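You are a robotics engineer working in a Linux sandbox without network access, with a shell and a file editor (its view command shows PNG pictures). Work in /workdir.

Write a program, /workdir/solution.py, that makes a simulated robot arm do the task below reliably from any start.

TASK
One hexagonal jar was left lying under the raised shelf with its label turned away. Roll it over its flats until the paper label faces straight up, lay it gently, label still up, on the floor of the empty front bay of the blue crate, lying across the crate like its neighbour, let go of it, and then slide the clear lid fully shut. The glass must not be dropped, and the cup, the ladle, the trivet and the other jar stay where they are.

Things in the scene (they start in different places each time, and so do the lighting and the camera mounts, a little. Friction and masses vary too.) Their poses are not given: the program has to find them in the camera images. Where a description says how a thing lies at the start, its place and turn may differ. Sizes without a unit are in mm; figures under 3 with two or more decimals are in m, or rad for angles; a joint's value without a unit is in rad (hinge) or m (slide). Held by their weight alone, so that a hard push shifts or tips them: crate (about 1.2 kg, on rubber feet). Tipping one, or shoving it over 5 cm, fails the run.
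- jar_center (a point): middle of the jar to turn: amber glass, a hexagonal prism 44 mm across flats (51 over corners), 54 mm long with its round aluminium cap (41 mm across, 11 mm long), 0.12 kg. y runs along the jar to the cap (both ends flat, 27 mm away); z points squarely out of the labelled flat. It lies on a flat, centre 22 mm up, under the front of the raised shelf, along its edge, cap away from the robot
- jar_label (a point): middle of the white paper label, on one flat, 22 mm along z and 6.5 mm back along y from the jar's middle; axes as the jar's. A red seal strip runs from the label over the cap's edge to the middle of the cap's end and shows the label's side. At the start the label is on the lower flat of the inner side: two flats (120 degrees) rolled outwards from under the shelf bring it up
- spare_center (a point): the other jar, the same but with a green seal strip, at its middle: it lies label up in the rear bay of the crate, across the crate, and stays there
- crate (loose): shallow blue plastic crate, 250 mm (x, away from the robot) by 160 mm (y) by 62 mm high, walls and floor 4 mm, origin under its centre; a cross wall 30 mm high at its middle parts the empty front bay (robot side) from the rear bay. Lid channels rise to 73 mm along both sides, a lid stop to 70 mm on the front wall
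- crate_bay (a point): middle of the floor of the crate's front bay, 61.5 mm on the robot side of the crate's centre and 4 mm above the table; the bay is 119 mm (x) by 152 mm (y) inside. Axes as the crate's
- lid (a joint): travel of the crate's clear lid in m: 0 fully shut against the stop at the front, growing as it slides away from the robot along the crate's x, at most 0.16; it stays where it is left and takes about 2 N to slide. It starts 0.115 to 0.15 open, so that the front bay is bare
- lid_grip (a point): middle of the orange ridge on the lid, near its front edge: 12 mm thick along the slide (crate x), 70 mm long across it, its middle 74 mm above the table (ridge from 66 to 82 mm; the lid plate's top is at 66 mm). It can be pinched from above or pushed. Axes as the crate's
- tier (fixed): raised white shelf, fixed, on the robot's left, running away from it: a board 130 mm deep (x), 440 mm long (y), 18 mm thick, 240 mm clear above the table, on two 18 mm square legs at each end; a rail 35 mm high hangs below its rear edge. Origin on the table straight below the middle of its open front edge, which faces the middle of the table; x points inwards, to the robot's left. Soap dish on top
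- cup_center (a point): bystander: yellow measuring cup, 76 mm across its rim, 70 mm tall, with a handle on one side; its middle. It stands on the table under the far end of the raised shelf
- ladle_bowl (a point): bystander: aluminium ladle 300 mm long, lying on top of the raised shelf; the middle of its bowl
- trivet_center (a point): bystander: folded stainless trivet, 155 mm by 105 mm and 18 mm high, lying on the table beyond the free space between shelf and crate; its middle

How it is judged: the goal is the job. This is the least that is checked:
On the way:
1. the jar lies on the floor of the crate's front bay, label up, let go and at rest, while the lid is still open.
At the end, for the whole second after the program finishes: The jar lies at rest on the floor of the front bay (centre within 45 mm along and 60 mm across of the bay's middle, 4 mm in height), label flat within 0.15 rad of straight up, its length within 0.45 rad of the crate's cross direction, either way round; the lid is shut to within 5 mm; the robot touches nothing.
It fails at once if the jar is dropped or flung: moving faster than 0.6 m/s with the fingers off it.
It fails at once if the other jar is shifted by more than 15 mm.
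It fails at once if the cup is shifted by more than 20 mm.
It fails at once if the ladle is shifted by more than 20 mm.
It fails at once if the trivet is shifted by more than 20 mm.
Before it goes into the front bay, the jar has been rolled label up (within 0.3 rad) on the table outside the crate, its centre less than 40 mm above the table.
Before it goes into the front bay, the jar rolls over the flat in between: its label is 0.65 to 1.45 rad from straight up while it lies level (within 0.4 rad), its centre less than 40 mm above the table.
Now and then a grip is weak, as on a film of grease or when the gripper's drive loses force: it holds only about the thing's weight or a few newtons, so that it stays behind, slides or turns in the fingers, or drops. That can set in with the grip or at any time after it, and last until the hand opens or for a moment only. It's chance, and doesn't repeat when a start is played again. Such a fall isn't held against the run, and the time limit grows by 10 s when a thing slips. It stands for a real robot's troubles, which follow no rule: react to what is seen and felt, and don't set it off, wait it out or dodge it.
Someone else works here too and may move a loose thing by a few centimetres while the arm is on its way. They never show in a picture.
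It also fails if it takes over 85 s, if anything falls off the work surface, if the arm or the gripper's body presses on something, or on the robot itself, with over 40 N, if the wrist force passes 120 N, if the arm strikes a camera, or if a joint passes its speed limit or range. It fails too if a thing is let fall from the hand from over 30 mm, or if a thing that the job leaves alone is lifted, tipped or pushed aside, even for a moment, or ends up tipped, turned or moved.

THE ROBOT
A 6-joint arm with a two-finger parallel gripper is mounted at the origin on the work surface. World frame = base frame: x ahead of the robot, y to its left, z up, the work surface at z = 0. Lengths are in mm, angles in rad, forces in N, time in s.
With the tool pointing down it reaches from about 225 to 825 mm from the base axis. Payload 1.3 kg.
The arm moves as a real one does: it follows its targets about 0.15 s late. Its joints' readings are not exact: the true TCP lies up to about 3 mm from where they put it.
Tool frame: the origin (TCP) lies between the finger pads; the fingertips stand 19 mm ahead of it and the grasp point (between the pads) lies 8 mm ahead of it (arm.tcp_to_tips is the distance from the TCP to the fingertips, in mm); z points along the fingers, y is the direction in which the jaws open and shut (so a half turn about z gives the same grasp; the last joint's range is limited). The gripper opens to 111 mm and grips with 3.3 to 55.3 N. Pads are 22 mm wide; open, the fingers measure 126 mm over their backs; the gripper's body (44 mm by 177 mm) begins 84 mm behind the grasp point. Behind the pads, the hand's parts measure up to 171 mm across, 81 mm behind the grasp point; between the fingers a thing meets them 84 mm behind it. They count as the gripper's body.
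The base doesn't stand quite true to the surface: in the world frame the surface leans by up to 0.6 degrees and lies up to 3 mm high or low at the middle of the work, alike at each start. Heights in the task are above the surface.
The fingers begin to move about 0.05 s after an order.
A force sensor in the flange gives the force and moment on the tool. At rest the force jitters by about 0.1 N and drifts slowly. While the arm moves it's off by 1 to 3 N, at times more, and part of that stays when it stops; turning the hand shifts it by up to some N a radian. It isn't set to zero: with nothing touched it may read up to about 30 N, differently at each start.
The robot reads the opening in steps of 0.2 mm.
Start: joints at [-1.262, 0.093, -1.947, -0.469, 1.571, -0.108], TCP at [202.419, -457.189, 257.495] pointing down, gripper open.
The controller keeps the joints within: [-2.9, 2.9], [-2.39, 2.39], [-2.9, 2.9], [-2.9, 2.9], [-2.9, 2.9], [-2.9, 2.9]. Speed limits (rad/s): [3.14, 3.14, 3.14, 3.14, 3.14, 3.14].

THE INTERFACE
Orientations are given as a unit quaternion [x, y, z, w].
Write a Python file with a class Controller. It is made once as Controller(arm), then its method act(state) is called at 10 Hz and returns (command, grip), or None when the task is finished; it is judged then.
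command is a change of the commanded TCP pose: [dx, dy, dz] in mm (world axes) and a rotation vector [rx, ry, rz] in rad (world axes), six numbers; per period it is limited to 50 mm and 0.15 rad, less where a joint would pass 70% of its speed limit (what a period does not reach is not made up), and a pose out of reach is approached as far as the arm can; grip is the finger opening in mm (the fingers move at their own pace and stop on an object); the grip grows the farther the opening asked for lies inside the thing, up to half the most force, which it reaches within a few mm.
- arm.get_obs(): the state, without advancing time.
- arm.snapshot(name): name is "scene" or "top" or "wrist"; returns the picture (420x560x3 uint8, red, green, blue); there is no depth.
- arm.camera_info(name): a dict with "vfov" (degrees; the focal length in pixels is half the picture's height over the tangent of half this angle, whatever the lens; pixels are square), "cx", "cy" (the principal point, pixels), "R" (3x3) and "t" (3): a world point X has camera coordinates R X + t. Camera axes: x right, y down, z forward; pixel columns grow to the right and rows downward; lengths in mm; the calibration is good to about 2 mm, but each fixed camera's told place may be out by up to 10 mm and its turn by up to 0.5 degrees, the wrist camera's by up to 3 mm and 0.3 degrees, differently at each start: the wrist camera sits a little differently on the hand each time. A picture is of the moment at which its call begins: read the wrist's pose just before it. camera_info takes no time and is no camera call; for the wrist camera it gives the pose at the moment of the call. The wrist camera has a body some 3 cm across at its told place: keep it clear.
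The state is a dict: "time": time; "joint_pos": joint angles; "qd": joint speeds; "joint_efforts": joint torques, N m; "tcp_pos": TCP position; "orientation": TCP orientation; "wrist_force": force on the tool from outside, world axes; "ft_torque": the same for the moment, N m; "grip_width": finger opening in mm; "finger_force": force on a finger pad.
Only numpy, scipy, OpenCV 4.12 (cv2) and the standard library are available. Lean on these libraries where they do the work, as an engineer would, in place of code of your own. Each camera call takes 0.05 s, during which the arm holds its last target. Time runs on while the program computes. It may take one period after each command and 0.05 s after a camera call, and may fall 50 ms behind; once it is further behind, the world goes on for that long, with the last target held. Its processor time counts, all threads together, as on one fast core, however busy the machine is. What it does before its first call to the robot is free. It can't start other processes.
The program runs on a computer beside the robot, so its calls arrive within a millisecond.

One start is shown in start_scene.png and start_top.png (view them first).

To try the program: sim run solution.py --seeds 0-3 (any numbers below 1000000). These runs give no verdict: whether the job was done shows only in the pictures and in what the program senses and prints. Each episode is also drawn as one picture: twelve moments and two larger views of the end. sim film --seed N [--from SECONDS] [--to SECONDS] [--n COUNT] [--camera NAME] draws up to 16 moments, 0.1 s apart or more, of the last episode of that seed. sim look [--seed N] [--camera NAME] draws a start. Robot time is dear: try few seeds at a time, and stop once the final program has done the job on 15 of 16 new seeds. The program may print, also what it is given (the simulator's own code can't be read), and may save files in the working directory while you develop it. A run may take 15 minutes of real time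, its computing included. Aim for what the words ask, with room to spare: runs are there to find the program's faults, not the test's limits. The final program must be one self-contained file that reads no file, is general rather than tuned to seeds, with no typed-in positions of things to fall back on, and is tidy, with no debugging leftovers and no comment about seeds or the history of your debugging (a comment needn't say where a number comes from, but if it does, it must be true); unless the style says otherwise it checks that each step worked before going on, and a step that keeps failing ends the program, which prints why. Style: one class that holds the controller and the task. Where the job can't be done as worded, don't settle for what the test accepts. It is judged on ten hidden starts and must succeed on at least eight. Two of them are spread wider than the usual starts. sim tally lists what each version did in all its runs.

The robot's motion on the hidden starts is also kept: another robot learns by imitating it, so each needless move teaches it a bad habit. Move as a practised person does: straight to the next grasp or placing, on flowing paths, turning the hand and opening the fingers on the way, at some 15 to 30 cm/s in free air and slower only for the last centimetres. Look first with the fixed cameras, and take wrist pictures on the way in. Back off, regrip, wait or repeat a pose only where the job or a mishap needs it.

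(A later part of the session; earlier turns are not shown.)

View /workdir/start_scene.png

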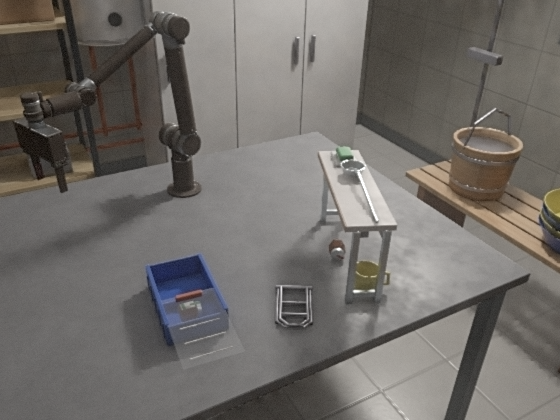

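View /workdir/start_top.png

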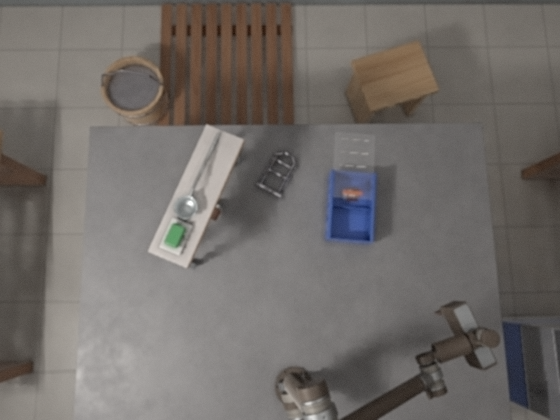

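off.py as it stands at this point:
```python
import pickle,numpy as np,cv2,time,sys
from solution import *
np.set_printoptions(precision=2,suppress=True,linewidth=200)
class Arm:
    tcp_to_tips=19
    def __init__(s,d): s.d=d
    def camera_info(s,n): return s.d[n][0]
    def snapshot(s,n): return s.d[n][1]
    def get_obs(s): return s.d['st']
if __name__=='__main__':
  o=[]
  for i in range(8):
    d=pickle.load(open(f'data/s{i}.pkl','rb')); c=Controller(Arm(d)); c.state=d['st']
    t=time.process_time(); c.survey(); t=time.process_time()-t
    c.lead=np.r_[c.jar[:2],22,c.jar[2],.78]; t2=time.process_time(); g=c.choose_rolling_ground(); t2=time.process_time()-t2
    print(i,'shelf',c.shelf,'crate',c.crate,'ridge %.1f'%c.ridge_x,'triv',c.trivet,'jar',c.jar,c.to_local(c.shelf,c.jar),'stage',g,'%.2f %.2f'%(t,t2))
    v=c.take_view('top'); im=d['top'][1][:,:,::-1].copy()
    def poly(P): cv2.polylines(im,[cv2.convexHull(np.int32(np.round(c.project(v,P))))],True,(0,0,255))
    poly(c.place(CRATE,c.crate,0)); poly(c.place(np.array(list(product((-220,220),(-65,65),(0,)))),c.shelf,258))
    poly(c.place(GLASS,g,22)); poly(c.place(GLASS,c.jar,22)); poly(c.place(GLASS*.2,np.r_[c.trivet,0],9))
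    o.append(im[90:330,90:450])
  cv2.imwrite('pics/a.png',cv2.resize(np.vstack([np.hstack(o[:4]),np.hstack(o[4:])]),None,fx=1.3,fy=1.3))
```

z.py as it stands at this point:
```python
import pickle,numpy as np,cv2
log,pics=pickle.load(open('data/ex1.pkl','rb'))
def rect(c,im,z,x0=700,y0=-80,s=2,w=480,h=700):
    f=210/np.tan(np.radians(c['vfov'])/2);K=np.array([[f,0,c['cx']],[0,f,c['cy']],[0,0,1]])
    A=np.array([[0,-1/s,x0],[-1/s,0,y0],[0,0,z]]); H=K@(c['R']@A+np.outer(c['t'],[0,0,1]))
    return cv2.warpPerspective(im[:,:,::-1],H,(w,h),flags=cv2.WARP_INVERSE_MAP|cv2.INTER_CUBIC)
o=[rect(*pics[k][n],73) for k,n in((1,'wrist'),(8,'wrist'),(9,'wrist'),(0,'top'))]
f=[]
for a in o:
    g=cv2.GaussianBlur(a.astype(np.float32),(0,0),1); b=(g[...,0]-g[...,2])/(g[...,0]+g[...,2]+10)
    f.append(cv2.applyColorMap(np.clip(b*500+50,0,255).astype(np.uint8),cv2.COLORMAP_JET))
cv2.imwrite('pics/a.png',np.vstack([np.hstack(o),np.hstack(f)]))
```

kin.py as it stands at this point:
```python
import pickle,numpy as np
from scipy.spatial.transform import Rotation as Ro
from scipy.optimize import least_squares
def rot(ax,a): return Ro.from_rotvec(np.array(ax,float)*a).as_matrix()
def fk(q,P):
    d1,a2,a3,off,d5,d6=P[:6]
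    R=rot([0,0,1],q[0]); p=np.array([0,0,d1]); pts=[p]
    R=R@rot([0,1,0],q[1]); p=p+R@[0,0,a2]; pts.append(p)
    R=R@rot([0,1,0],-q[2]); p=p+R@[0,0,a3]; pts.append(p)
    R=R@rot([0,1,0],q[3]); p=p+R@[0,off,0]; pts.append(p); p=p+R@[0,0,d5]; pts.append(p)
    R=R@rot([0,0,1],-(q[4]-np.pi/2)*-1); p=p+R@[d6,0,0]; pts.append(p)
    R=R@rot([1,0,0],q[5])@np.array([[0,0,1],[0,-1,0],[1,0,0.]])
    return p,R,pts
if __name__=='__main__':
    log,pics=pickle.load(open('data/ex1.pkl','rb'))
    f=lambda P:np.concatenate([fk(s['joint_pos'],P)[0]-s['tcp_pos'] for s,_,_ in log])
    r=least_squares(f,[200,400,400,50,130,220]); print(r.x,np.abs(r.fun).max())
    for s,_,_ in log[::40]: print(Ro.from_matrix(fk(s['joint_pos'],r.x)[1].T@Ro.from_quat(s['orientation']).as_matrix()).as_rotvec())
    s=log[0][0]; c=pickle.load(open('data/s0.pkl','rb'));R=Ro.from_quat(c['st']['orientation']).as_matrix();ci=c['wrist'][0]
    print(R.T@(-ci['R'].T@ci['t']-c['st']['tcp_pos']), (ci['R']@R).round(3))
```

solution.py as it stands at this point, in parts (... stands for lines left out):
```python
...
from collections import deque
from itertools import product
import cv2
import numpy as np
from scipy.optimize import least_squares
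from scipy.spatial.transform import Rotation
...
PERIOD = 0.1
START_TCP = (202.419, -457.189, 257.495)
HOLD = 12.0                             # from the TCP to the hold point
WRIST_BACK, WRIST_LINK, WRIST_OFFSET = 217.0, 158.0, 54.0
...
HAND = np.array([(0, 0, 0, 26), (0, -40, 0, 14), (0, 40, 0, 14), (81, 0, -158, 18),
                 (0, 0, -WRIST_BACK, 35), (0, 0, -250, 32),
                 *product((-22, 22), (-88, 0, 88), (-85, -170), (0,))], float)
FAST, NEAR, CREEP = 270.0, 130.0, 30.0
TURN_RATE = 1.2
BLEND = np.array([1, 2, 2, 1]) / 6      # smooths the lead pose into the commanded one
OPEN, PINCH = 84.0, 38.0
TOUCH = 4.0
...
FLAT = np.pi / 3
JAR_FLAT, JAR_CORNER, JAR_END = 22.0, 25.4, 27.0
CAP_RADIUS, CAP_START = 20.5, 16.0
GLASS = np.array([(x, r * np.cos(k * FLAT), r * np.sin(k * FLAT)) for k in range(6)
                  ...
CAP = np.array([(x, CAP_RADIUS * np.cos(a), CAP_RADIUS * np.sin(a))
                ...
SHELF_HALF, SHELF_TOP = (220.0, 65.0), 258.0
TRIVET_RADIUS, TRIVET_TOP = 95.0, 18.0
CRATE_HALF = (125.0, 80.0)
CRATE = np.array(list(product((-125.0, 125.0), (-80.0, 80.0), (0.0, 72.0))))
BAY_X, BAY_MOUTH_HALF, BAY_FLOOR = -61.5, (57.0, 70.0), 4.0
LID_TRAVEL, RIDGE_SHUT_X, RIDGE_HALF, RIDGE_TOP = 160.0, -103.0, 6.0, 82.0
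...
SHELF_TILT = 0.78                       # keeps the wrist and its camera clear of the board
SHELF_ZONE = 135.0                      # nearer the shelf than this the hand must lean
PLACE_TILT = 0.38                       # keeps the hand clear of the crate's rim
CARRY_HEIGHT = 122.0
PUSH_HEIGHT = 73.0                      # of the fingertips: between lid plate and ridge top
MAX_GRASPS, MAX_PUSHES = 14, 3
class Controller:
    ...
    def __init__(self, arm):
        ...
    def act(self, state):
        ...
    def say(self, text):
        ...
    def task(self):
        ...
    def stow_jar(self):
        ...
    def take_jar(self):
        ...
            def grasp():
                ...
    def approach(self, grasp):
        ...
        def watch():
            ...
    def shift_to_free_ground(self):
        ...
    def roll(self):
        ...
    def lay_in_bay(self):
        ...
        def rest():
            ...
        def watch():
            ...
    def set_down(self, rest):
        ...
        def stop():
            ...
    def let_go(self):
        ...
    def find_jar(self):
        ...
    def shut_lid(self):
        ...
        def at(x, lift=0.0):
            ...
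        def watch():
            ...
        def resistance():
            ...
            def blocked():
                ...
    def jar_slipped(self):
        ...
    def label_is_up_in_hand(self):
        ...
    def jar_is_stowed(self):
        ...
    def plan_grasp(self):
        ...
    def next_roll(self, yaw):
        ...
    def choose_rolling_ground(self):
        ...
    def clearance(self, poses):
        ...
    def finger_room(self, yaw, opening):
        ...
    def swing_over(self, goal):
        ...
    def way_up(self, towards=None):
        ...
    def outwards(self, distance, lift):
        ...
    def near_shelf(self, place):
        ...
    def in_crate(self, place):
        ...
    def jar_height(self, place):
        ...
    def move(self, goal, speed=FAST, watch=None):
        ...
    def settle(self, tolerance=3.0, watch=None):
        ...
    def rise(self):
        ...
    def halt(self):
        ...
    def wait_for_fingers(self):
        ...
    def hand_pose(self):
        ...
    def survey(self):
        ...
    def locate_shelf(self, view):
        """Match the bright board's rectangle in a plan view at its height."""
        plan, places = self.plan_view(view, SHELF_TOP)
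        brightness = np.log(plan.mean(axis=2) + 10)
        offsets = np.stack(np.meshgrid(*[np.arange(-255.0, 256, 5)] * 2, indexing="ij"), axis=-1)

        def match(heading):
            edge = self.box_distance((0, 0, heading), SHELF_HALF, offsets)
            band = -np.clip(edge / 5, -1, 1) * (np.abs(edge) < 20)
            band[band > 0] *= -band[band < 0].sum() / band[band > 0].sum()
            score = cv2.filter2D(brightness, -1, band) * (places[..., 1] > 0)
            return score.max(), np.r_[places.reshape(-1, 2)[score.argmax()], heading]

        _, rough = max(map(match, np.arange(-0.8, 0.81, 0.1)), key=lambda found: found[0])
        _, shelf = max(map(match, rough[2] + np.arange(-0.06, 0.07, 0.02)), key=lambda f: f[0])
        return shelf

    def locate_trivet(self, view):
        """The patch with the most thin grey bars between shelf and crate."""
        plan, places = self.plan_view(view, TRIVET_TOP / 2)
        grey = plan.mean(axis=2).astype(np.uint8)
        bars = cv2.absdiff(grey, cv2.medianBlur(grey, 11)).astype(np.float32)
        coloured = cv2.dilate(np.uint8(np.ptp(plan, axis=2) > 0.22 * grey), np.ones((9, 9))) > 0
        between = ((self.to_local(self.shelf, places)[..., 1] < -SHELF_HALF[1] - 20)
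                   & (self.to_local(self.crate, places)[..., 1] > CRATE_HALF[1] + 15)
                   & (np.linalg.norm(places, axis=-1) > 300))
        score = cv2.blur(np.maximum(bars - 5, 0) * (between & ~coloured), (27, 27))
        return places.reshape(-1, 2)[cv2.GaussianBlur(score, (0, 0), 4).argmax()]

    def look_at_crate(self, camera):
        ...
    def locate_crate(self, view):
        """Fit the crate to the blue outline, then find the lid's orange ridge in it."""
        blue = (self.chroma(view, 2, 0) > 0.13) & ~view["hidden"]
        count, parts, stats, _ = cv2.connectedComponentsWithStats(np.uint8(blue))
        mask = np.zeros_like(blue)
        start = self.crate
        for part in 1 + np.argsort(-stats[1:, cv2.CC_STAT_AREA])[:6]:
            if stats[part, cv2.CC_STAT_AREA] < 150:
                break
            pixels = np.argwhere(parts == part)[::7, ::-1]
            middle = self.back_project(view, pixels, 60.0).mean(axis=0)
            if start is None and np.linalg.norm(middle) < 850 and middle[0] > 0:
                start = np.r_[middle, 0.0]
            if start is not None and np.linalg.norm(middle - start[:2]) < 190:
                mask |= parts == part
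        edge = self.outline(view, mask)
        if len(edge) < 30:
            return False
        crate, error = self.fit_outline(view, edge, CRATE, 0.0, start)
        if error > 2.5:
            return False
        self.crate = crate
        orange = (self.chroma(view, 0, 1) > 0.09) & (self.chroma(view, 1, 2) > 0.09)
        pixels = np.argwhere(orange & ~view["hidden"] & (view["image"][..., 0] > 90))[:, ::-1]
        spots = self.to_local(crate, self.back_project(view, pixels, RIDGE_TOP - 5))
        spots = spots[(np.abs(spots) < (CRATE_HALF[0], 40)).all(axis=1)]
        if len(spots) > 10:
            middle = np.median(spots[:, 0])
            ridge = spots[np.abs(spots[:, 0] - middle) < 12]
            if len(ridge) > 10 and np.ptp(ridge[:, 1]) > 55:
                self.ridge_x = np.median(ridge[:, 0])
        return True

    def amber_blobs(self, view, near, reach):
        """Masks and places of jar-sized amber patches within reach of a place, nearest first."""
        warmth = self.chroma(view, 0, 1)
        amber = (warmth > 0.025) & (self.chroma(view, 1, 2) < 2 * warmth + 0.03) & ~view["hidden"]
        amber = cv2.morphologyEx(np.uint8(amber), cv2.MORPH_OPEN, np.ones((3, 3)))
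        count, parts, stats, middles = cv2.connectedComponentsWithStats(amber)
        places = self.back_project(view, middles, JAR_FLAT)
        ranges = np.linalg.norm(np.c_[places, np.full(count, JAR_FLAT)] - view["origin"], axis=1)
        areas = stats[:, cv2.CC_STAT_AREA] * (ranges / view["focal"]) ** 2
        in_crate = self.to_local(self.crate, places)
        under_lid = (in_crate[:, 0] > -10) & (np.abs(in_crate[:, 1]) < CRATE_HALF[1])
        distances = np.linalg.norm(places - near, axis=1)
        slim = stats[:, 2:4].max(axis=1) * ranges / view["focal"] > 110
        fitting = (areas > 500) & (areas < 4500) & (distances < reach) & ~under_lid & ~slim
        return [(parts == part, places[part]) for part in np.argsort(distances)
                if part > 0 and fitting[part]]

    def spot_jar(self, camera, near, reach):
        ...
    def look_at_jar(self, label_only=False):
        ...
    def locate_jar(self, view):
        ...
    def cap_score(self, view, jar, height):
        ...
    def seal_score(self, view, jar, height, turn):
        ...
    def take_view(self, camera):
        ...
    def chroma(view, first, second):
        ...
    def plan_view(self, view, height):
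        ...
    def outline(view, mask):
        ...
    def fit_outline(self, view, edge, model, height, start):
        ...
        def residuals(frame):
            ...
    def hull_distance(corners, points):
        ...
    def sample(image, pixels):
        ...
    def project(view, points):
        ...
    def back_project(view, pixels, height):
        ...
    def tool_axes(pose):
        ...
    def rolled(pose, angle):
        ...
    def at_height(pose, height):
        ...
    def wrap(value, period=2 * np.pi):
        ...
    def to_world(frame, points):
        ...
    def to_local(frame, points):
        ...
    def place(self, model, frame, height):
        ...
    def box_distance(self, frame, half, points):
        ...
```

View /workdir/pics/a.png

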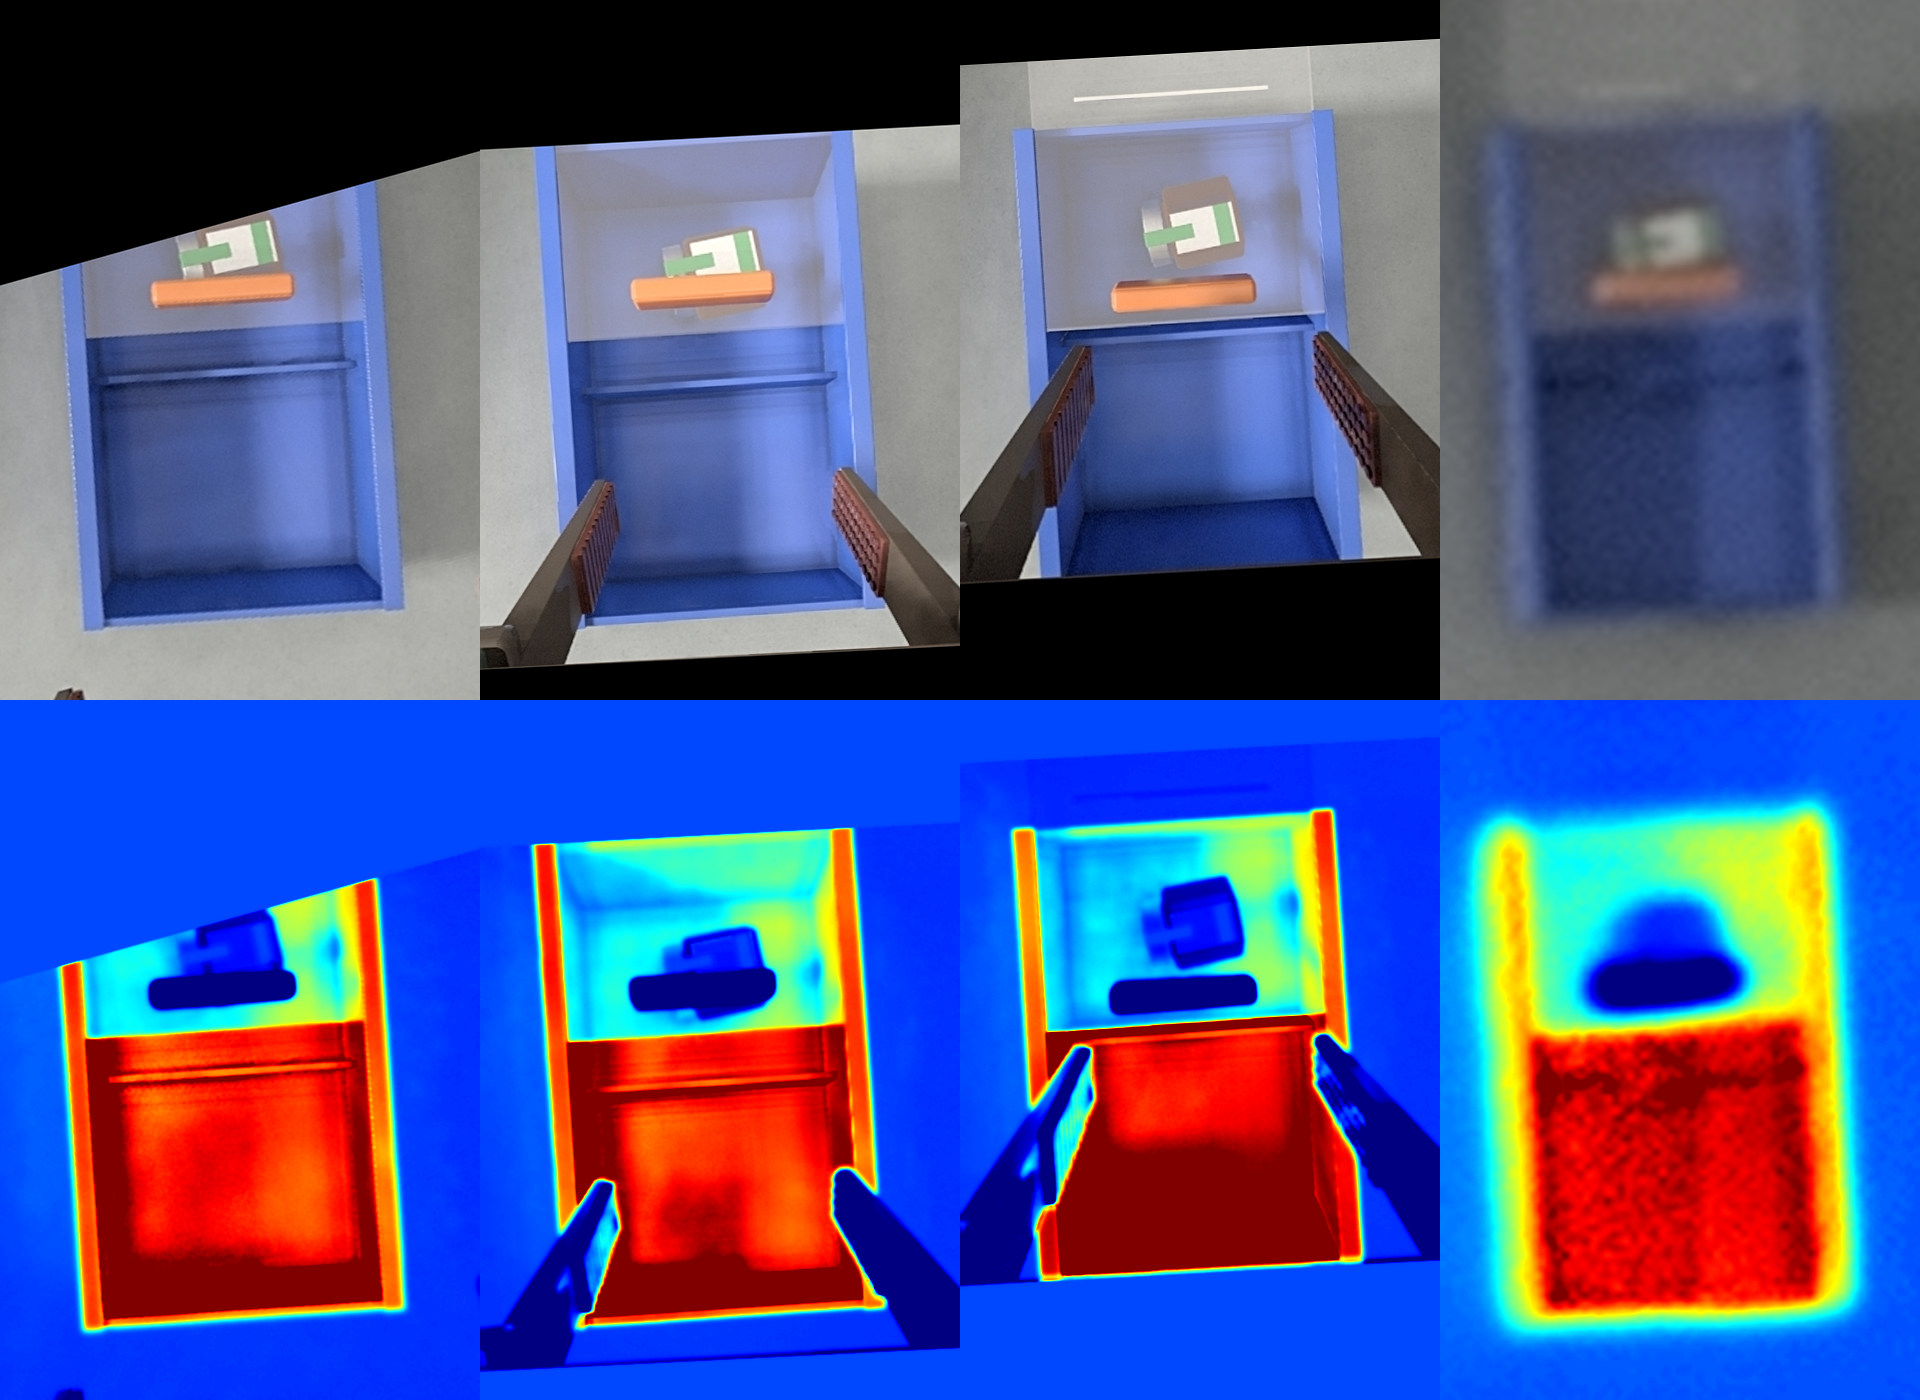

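```bash
cd /workdir; wc -l solution.py; cat > z.py <<'E'
from off import *
f=Controller.fit_outline
def g(s,v,e,*a):
    r=f(s,v,e,*a); print(len(e),a[-1],r); return r
Controller.fit_outline=g
for i in range(8):
    d=pickle.load(open(f'data/s{i}.pkl','rb')); c=Controller(Arm(d)); c.state=d['st']
    v=c.take_view('top'); print(c.locate_crate(v), c.ridge_x)
    if c.crate is not None:
        px=c.project(v,c.place(np.array([(x,0,77.) for x in range(-10,70,4)]),c.crate,0))
        print(c.sample(c.chroma(v,0,1),px),c.sample(c.chroma(v,1,2),px),c.sample(c.chroma(v,2,0),px),sep='\n')
E
python3 z.py
```

```text
783 solution.py
217 [ 498.77 -199.99    0.  ] (array([ 516.09, -197.83,    0.06]), np.float64(0.6928376186444387))
True None
[-0.15 -0.13 -0.13 -0.13 -0.13 -0.12 -0.1  -0.07  0.    0.05  0.09  0.12  0.14  0.15  0.14  0.08  0.04  0.02  0.01  0.  ]
[-0.31 -0.29 -0.29 -0.29 -0.3  -0.29 -0.28 -0.24 -0.16 -0.12 -0.07 -0.02  0.02  0.05  0.06  0.04  0.03  0.02  0.02  0.02]
[ 0.44  0.41  0.4   0.41  0.41  0.39  0.36  0.3   0.15  0.07 -0.02 -0.11 -0.17 -0.2  -0.2  -0.12 -0.07 -0.04 -0.03 -0.02]
202 [ 519.73 -366.06    0.  ] (array([ 537.55, -366.88,    0.2 ]), np.float64(0.34819690815524995))
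True None
[-0.16 -0.16 -0.13 -0.1  -0.07 -0.02  0.04  0.09  0.13  0.13  0.11  0.08  0.04 -0.   -0.02 -0.03 -0.04 -0.04 -0.04 -0.04]
[-0.29 -0.28 -0.25 -0.23 -0.2  -0.16 -0.12 -0.07 -0.   -0.   -0.03 -0.06 -0.09 -0.11 -0.11 -0.11 -0.09 -0.06 -0.04 -0.04]
[ 0.43  0.42  0.38  0.33  0.27  0.17  0.08 -0.01 -0.13 -0.12 -0.08 -0.02  0.05  0.11  0.14  0.14  0.13  0.09  0.09  0.08]
203 [ 497.23 -254.01    0.  ] (array([ 517.07, -251.1 ,    0.11]), np.float64(0.4716484442286316))
True None
[-0.11 -0.1  -0.06 -0.03  0.01  0.05  0.09  0.12  0.14  0.13  0.12  0.09  0.05  0.02 -0.02 -0.02 -0.02 -0.02 -0.02 -0.02]
[-0.3  -0.29 -0.23 -0.18 -0.14 -0.1  -0.05 -0.01  0.03  0.02 -0.01 -0.04 -0.08 -0.09 -0.11 -0.09 -0.1  -0.1  -0.11 -0.11]
[ 0.4   0.38  0.29  0.21  0.13  0.04 -0.04 -0.12 -0.17 -0.15 -0.11 -0.04  0.02  0.08  0.12  0.11  0.12  0.12  0.13  0.13]
196 [ 526.67 -274.46    0.  ] (array([ 552.63, -274.37,   -0.08]), np.float64(0.4665753517106722))
True None
[-0.09 -0.05 -0.    0.04  0.13  0.15  0.15  0.14  0.12  0.09  0.05  0.01  0.01  0.01  0.01  0.   -0.01 -0.01 -0.02 -0.03]
[-0.22 -0.17 -0.13 -0.09 -0.    0.03  0.04  0.02 -0.   -0.04 -0.07 -0.08 -0.07 -0.05 -0.03 -0.01  0.01  0.02  0.02  0.03]
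[ 0.3   0.22  0.14  0.05 -0.13 -0.18 -0.19 -0.17 -0.12 -0.05  0.02  0.07  0.06  0.04  0.02  0.   -0.   -0.   -0.   -0.  ]
219 [ 524.64 -277.69    0.  ] (array([ 541.13, -279.81,   -0.15]), np.float64(0.8469680312520632))
True None
[-0.12 -0.12 -0.1  -0.08 -0.04  0.    0.1   0.14  0.16  0.17  0.17  0.15  0.12  0.08  0.01  0.   -0.   -0.   -0.   -0.  ]
[-0.27 -0.26 -0.25 -0.22 -0.18 -0.13 -0.06 -0.01  0.02  0.05  0.06  0.05  0.04  0.03  0.01  0.01  0.01  0.01  0.01  0.01]
[ 0.38  0.36  0.34  0.29  0.21  0.13 -0.04 -0.13 -0.19 -0.22 -0.22 -0.21 -0.17 -0.11 -0.03 -0.02 -0.01 -0.01 -0.01 -0.01]
210 [ 481.16 -202.37    0.  ] (array([ 498.41, -203.39,   -0.18]), np.float64(0.5590143408768409))
True None
[-0.15 -0.15 -0.14 -0.13 -0.13 -0.12 -0.12 -0.12 -0.11 -0.09 -0.05 -0.01  0.08  0.13  0.15  0.15  0.14  0.11  0.07  0.03]
[-0.3  -0.3  -0.28 -0.27 -0.26 -0.26 -0.26 -0.26 -0.26 -0.24 -0.2  -0.16 -0.08 -0.03  0.    0.02  0.01 -0.01 -0.03 -0.05]
[ 0.43  0.43  0.4   0.38  0.38  0.37  0.36  0.36  0.36  0.32  0.25  0.17 -0.01 -0.09 -0.15 -0.17 -0.14 -0.1  -0.04  0.02]
206 [ 539.88 -184.18    0.  ] (array([ 564.41, -182.4 ,    0.01]), np.float64(0.6611838679585618))
True None
[-0.07 -0.05 -0.02  0.01  0.09  0.11  0.13  0.13  0.13  0.11  0.06  0.04  0.03  0.03  0.02  0.01 -0.   -0.01 -0.01 -0.01]
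[-0.23 -0.2  -0.16 -0.12 -0.05 -0.01  0.01  0.01 -0.   -0.03 -0.06 -0.06 -0.05 -0.03 -0.01  0.    0.01  0.02  0.02  0.02]
[ 0.3   0.25  0.18  0.11 -0.04 -0.1  -0.14 -0.14 -0.12 -0.08  0.    0.02  0.01  0.   -0.01 -0.01 -0.01 -0.01 -0.01 -0.01]
234 [ 453.68 -317.38    0.  ] (array([ 460.87, -321.1 ,   -0.17]), np.float64(0.7550918955292698))
True None
[-0.16 -0.15 -0.15 -0.15 -0.14 -0.11 -0.07 -0.03  0.06  0.11  0.13  0.14  0.14  0.12  0.06  0.03  0.01  0.    0.    0.  ]
[-0.29 -0.28 -0.29 -0.29 -0.29 -0.27 -0.23 -0.18 -0.08 -0.02  0.03  0.07  0.08  0.08  0.05  0.03  0.02  0.01 -0.01 -0.04]
[ 0.43  0.42  0.42  0.42  0.41  0.37  0.3   0.21  0.01 -0.09 -0.16 -0.21 -0.22 -0.2  -0.11 -0.07 -0.03 -0.01  0.01  0.04]
```

```bash
cd /workdir; python3 - <<'E'
s=open('solution.py').read()
a=s.index('        orange = (self.chroma(view, 0, 1) > 0.09)'); b=s.index('    def amber_blobs')
s=s[:a]+'''        self.locate_ridge(view)
        return True

    def locate_ridge(self, view):
        """The place along the crate at which a line across the lid is orange from end to end."""
        along, across = np.arange(-CRATE_HALF[0], 80.0), np.linspace(-30, 30, 13)
        grid = self.place(np.array(list(product(along, across, [0.0]))), self.crate, RIDGE_TOP - 5)
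        pixels = self.project(view, grid)
        orange = self.sample(self.chroma(view, 0, 1) + self.chroma(view, 0, 2), pixels)
        hidden = self.sample(view["hidden"], pixels)
        lines = np.where(hidden, np.inf, orange).reshape(len(along), -1)
        score = np.sort(lines, axis=1)[:, 1] * 1.0
        score[np.isinf(lines).sum(axis=1) > 2] = 0.0
        if score.max() > 0.08:
            peak = (score > 0.6 * score.max()) & (np.abs(along - along[score.argmax()]) < 20)
            self.ridge_x = along[peak].mean()

'''+s[b:]
s=s.replace("[:, 1] * 1.0","[:, 1]")
open('solution.py','w').write(s)
E
python3 off.py
```

View /workdir/pics/a.png

```text
0 shelf [615.   285.    -0.28] crate [ 516.09 -197.83    0.06] ridge 42.5 triv [765.  80.] jar [498.41 302.25  -0.28] [-116.81  -15.64] stage [396.09  55.82  -0.28] 0.18 0.06
1 shelf [565.   390.     0.24] crate [ 537.55 -366.88    0.2 ] ridge 26.0 triv [725.  70.] jar [552.84 339.38   0.24] [-23.85 -46.28] stage [519.9   10.4   -0.16] 0.16 0.06
2 shelf [585.   365.     0.12] crate [ 517.07 -251.1     0.11] ridge 23.0 triv [845.  35.] jar [504.53 345.95   0.12] [-82.17  -9.28] stage [479.9    9.6   -0.28] 0.15 0.06
3 shelf [640.   365.    -0.12] crate [ 552.63 -274.37   -0.08] ridge 15.0 triv [780.  10.] jar [671.87 424.16  -0.12] [24.56 62.55] stage [578.96  34.78  -0.52] 0.15 0.06
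4 shelf [670.   290.    -0.02] crate [ 541.13 -279.81   -0.15] ridge 27.5 triv [800.  55.] jar [625.06 273.9   -0.02] [-44.6  -16.99] stage [559.89  11.2   -0.42] 0.19 0.07
5 shelf [565.  290.   -0.3] crate [ 498.41 -203.39   -0.18] ridge 47.5 triv [715.  50.] jar [511.56 267.69  -0.3 ] [-44.46 -37.1 ] stage [437.8   43.93  -0.3 ] 0.22 0.08
6 shelf [525.   370.     0.08] crate [ 564.41 -182.4     0.01] ridge 18.0 triv [730.  15.] jar [465.57 348.71   0.08] [-60.94 -16.47] stage [495.11  69.77  -0.32] 0.17 0.07
7 shelf [440.  235.    0.1] crate [ 460.87 -321.1    -0.17] ridge 40.0 triv [810.  25.] jar [344.56 212.35   0.1 ] [-97.23 -13.01] stage [396.09 -55.82  -0.3 ] 0.19 0.07
```

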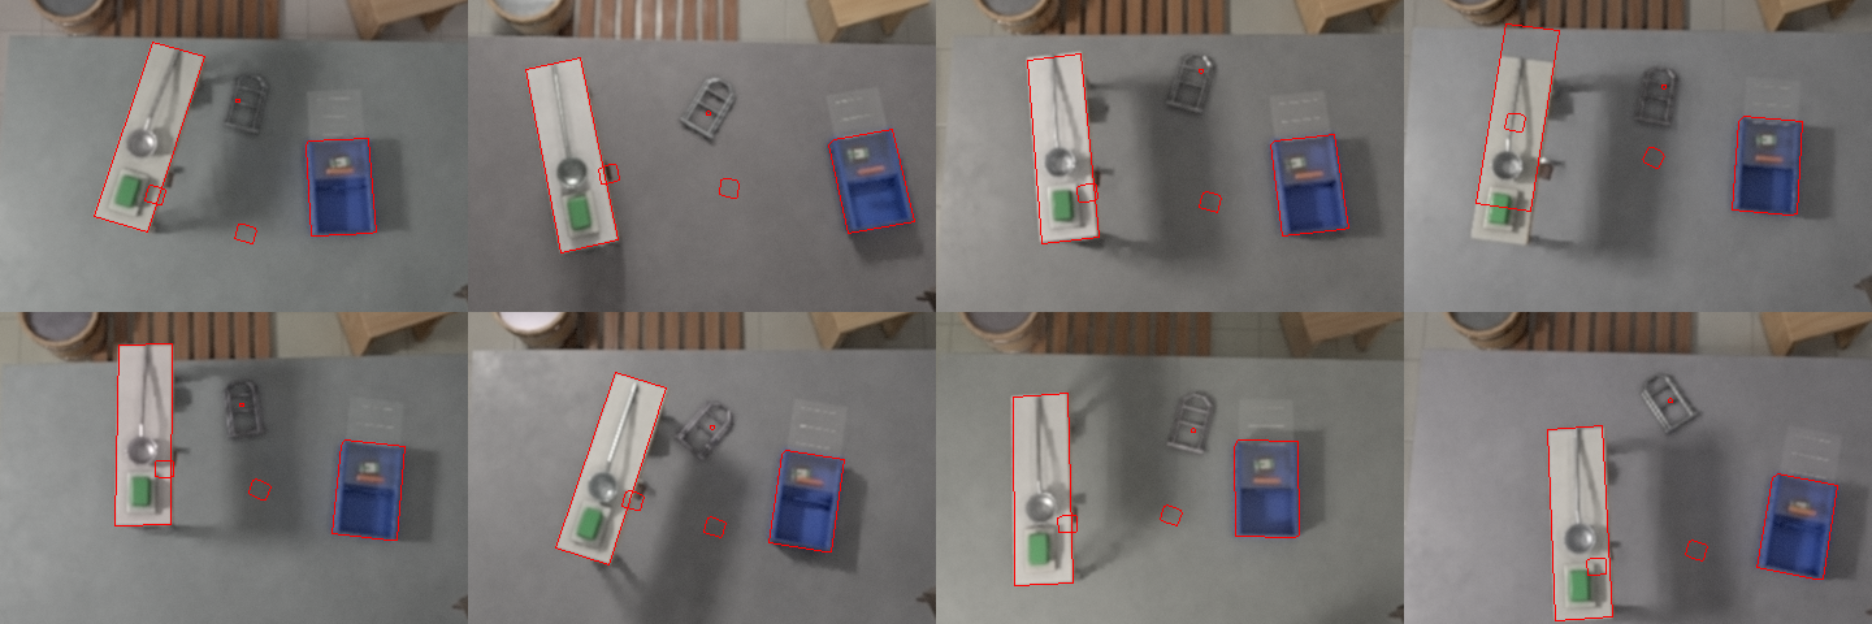

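```bash
cd /workdir; python3 - <<'E'
s=open('solution.py').read()
a=s.index('        brightness = np.log('); b=s.index('        _, rough =')
s=s[:a]+'''        slope = np.array(np.gradient(np.log(plan.mean(axis=2) + 10)))
        slope /= np.maximum(np.linalg.norm(slope, axis=0), 0.03)
        offsets = np.stack(np.meshgrid(*[np.arange(-245.0, 246, 5)] * 2, indexing="ij"), axis=-1)

        def match(heading):
            inside = np.tanh(-self.box_distance((0, 0, heading), SHELF_HALF, offsets) / 5)
            score = sum(cv2.filter2D(image, -1, kernel)
                        for image, kernel in zip(slope, np.gradient(inside))) * (places[..., 1] > 0)
            return score.max(), np.r_[places.reshape(-1, 2)[score.argmax()], heading]

'''+s[b:]
s=s.replace("Match the bright board's rectangle in","Match the edges of the bright board in")
s=s.replace('''bars = cv2.absdiff(grey, cv2.medianBlur(grey, 11)).astype(np.float32)''','''bars = cv2.absdiff(grey, cv2.medianBlur(grey, 11)) > 8''')
s=s.replace('''        score = cv2.blur(np.maximum(bars - 5, 0) * (between & ~coloured), (27, 27))
        return places.reshape(-1, 2)[cv2.GaussianBlur(score, (0, 0), 4).argmax()]''','''        patch = cv2.morphologyEx(np.float32(bars & between & ~coloured), cv2.MORPH_CLOSE,
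                                 np.ones((9, 9)))
        return places.reshape(-1, 2)[cv2.GaussianBlur(patch, (0, 0), 10).argmax()]''')
s=s.replace('''        slim = stats[:, 2:4].max(axis=1) * ranges / view["focal"] > 110
        fitting = (areas > 500) & (areas < 4500) & (distances < reach) & ~under_lid & ~slim
''','''        compact = stats[:, cv2.CC_STAT_AREA] > 0.33 * stats[:, 2:4].max(axis=1) ** 2
        fitting = (areas > 700) & (areas < 4500) & (distances < reach) & compact & ~under_lid
''')
s=s.replace("places = self.back_project(view, middles, JAR_FLAT)","places = self.back_project(view, middles, 1.4 * JAR_FLAT)")
open('solution.py','w').write(s)
E
python3 off.py; cat > z.py <<'E'
from off import *
for i in range(8):
    d=pickle.load(open(f'data/s{i}.pkl','rb')); c=Controller(Arm(d)); c.state=d['st']; c.survey()
    v=c.take_view('scene'); print(i,[(p,m.sum(),np.median(v['image'][m],0)) for m,p in c.amber_blobs(v,c.jar[:2],500)])
log,pics=pickle.load(open('data/ex1.pkl','rb'))
ts=[l[0] for l,l2 in zip(log,log[1:]) if l2[0]['time']-l[0]['time']>.2]+[log[-1][0]]
d=pickle.load(open(f'data/s0.pkl','rb')); a=Arm(d); c=Controller(a); c.survey()
for p,st in zip(pics,ts):
    a.d=dict(p,st=st); t=time.process_time(); r=c.look_at_jar(); t1=time.process_time(); r2=c.look_at_crate('wrist'); print(r,c.jar,c.label,r2,c.crate,c.ridge_x,'%.3f %.3f'%(t1-t,time.process_time()-t1))
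E
python3 z.py
```

View /workdir/pics/a.png

```text
0 shelf [615.   285.    -0.28] crate [ 516.09 -197.83    0.06] ridge 42.5 triv [770.  80.] jar [509.16 294.64  -0.28] [-104.38  -19.98] stage [396.09  55.82  -0.28] 0.29 0.07
1 shelf [565.   390.     0.24] crate [ 537.55 -366.88    0.2 ] ridge 26.0 triv [730.  65.] jar [562.99 331.61   0.24] [-15.83 -56.24] stage [517.4  -51.91  -0.16] 0.30 0.07
2 shelf [590.   370.     0.12] crate [ 517.07 -251.1     0.11] ridge 23.0 triv [805.  55.] jar [515.06 338.13   0.12] [-78.22 -22.66] stage [495.11  69.77  -0.28] 0.37 0.09
3 shelf [560.   375.    -0.12] crate [ 552.63 -274.37   -0.08] ridge 15.0 triv [765.  20.] jar [530.66 340.47  -0.12] [-24.99 -37.79] stage [519.9  -10.4   -0.52] 0.26 0.07
4 shelf [670.   290.    -0.02] crate [ 541.13 -279.81   -0.15] ridge 27.5 triv [775.  55.] jar [634.87 266.66  -0.02] [-34.66 -24.04] stage [559.89 -11.2   -0.42] 0.27 0.07
5 shelf [565.  290.   -0.3] crate [ 498.41 -203.39   -0.18] ridge 47.5 triv [705.  60.] jar [522.38 260.59  -0.3 ] [-32.03 -40.7 ] stage [437.8   43.93  -0.3 ] 0.29 0.07
6 shelf [525.   375.     0.08] crate [ 564.41 -182.4     0.01] ridge 18.0 triv [745.  15.] jar [476.59 341.01   0.08] [-50.97 -30.02] stage [495.11  69.77  -0.32] 0.23 0.05
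7 shelf [440.  235.    0.1] crate [ 460.87 -321.1    -0.17] ridge 40.0 triv [805.  30.] jar [356.83 205.47   0.1 ] [-85.7  -21.08] stage [396.09 -55.82  -0.3 ] 0.22 0.05
0 [(array([509.16, 294.64]), np.int64(84), array([89.95, 79.28, 72.02], dtype=float32)), (array([ 485.53, -168.29]), np.int64(242), array([92.6 , 80.  , 82.86], dtype=float32))]
1 [(array([562.99, 331.61]), np.int64(255), array([77.96, 61.53, 52.48], dtype=float32))]
2 [(array([515.06, 338.13]), np.int64(152), array([82.16, 64.53, 56.25], dtype=float32))]
3 [(array([530.66, 340.47]), np.int64(125), array([87.67, 69.88, 63.55], dtype=float32)), (array([714.02, 440.44]), np.int64(76), array([128.99, 118.26,  95.92], dtype=float32))]
4 [(array([634.87, 266.66]), np.int64(174), array([94.99, 79.15, 73.02], dtype=float32)), (array([809.62, 356.56]), np.int64(389), array([106.88,  98.88,  86.21], dtype=float32)), (array([993.35, 434.8 ]), np.int64(164), array([90.26, 85.17, 75.15], dtype=float32))]
5 [(array([522.38, 260.59]), np.int64(126), array([86.  , 72.15, 67.73], dtype=float32))]
6 [(array([476.59, 341.01]), np.int64(114), array([103.57,  93.63,  86.81], dtype=float32))]
7 [(array([356.83, 205.47]), np.int64(140), array([87.13, 72.84, 68.21], dtype=float32))]
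False [509.16 294.64  -0.28] -2 True [ 519.8  -186.35    0.06] 42.5 0.011 0.022
False [509.16 294.64  -0.28] -2 True [ 515.51 -193.83    0.06] 39.5 0.012 0.021
True [538.4  280.06  -0.18] -2 False [ 515.51 -193.83    0.06] 39.5 0.028 0.008
True [539.27 279.45  -0.18] -2 False [ 515.51 -193.83    0.06] 39.5 0.023 0.009
False [539.27 279.45  -0.18] -2 False [ 515.51 -193.83    0.06] 39.5 0.011 0.007
True [539.16 277.57  -0.19] -2 False [ 515.51 -193.83    0.06] 39.5 0.030 0.011
False [539.16 277.57  -0.19] -2 False [ 515.51 -193.83    0.06] 39.5 0.010 0.007
False [539.16 277.57  -0.19] -2 False [ 515.51 -193.83    0.06] 39.5 0.008 0.007
False [539.16 277.57  -0.19] -2 True [ 515.53 -194.15    0.07] 38.5 0.010 0.019
False [539.16 277.57  -0.19] -2 True [ 515.97 -194.03    0.06] 38.5 0.009 0.023
```

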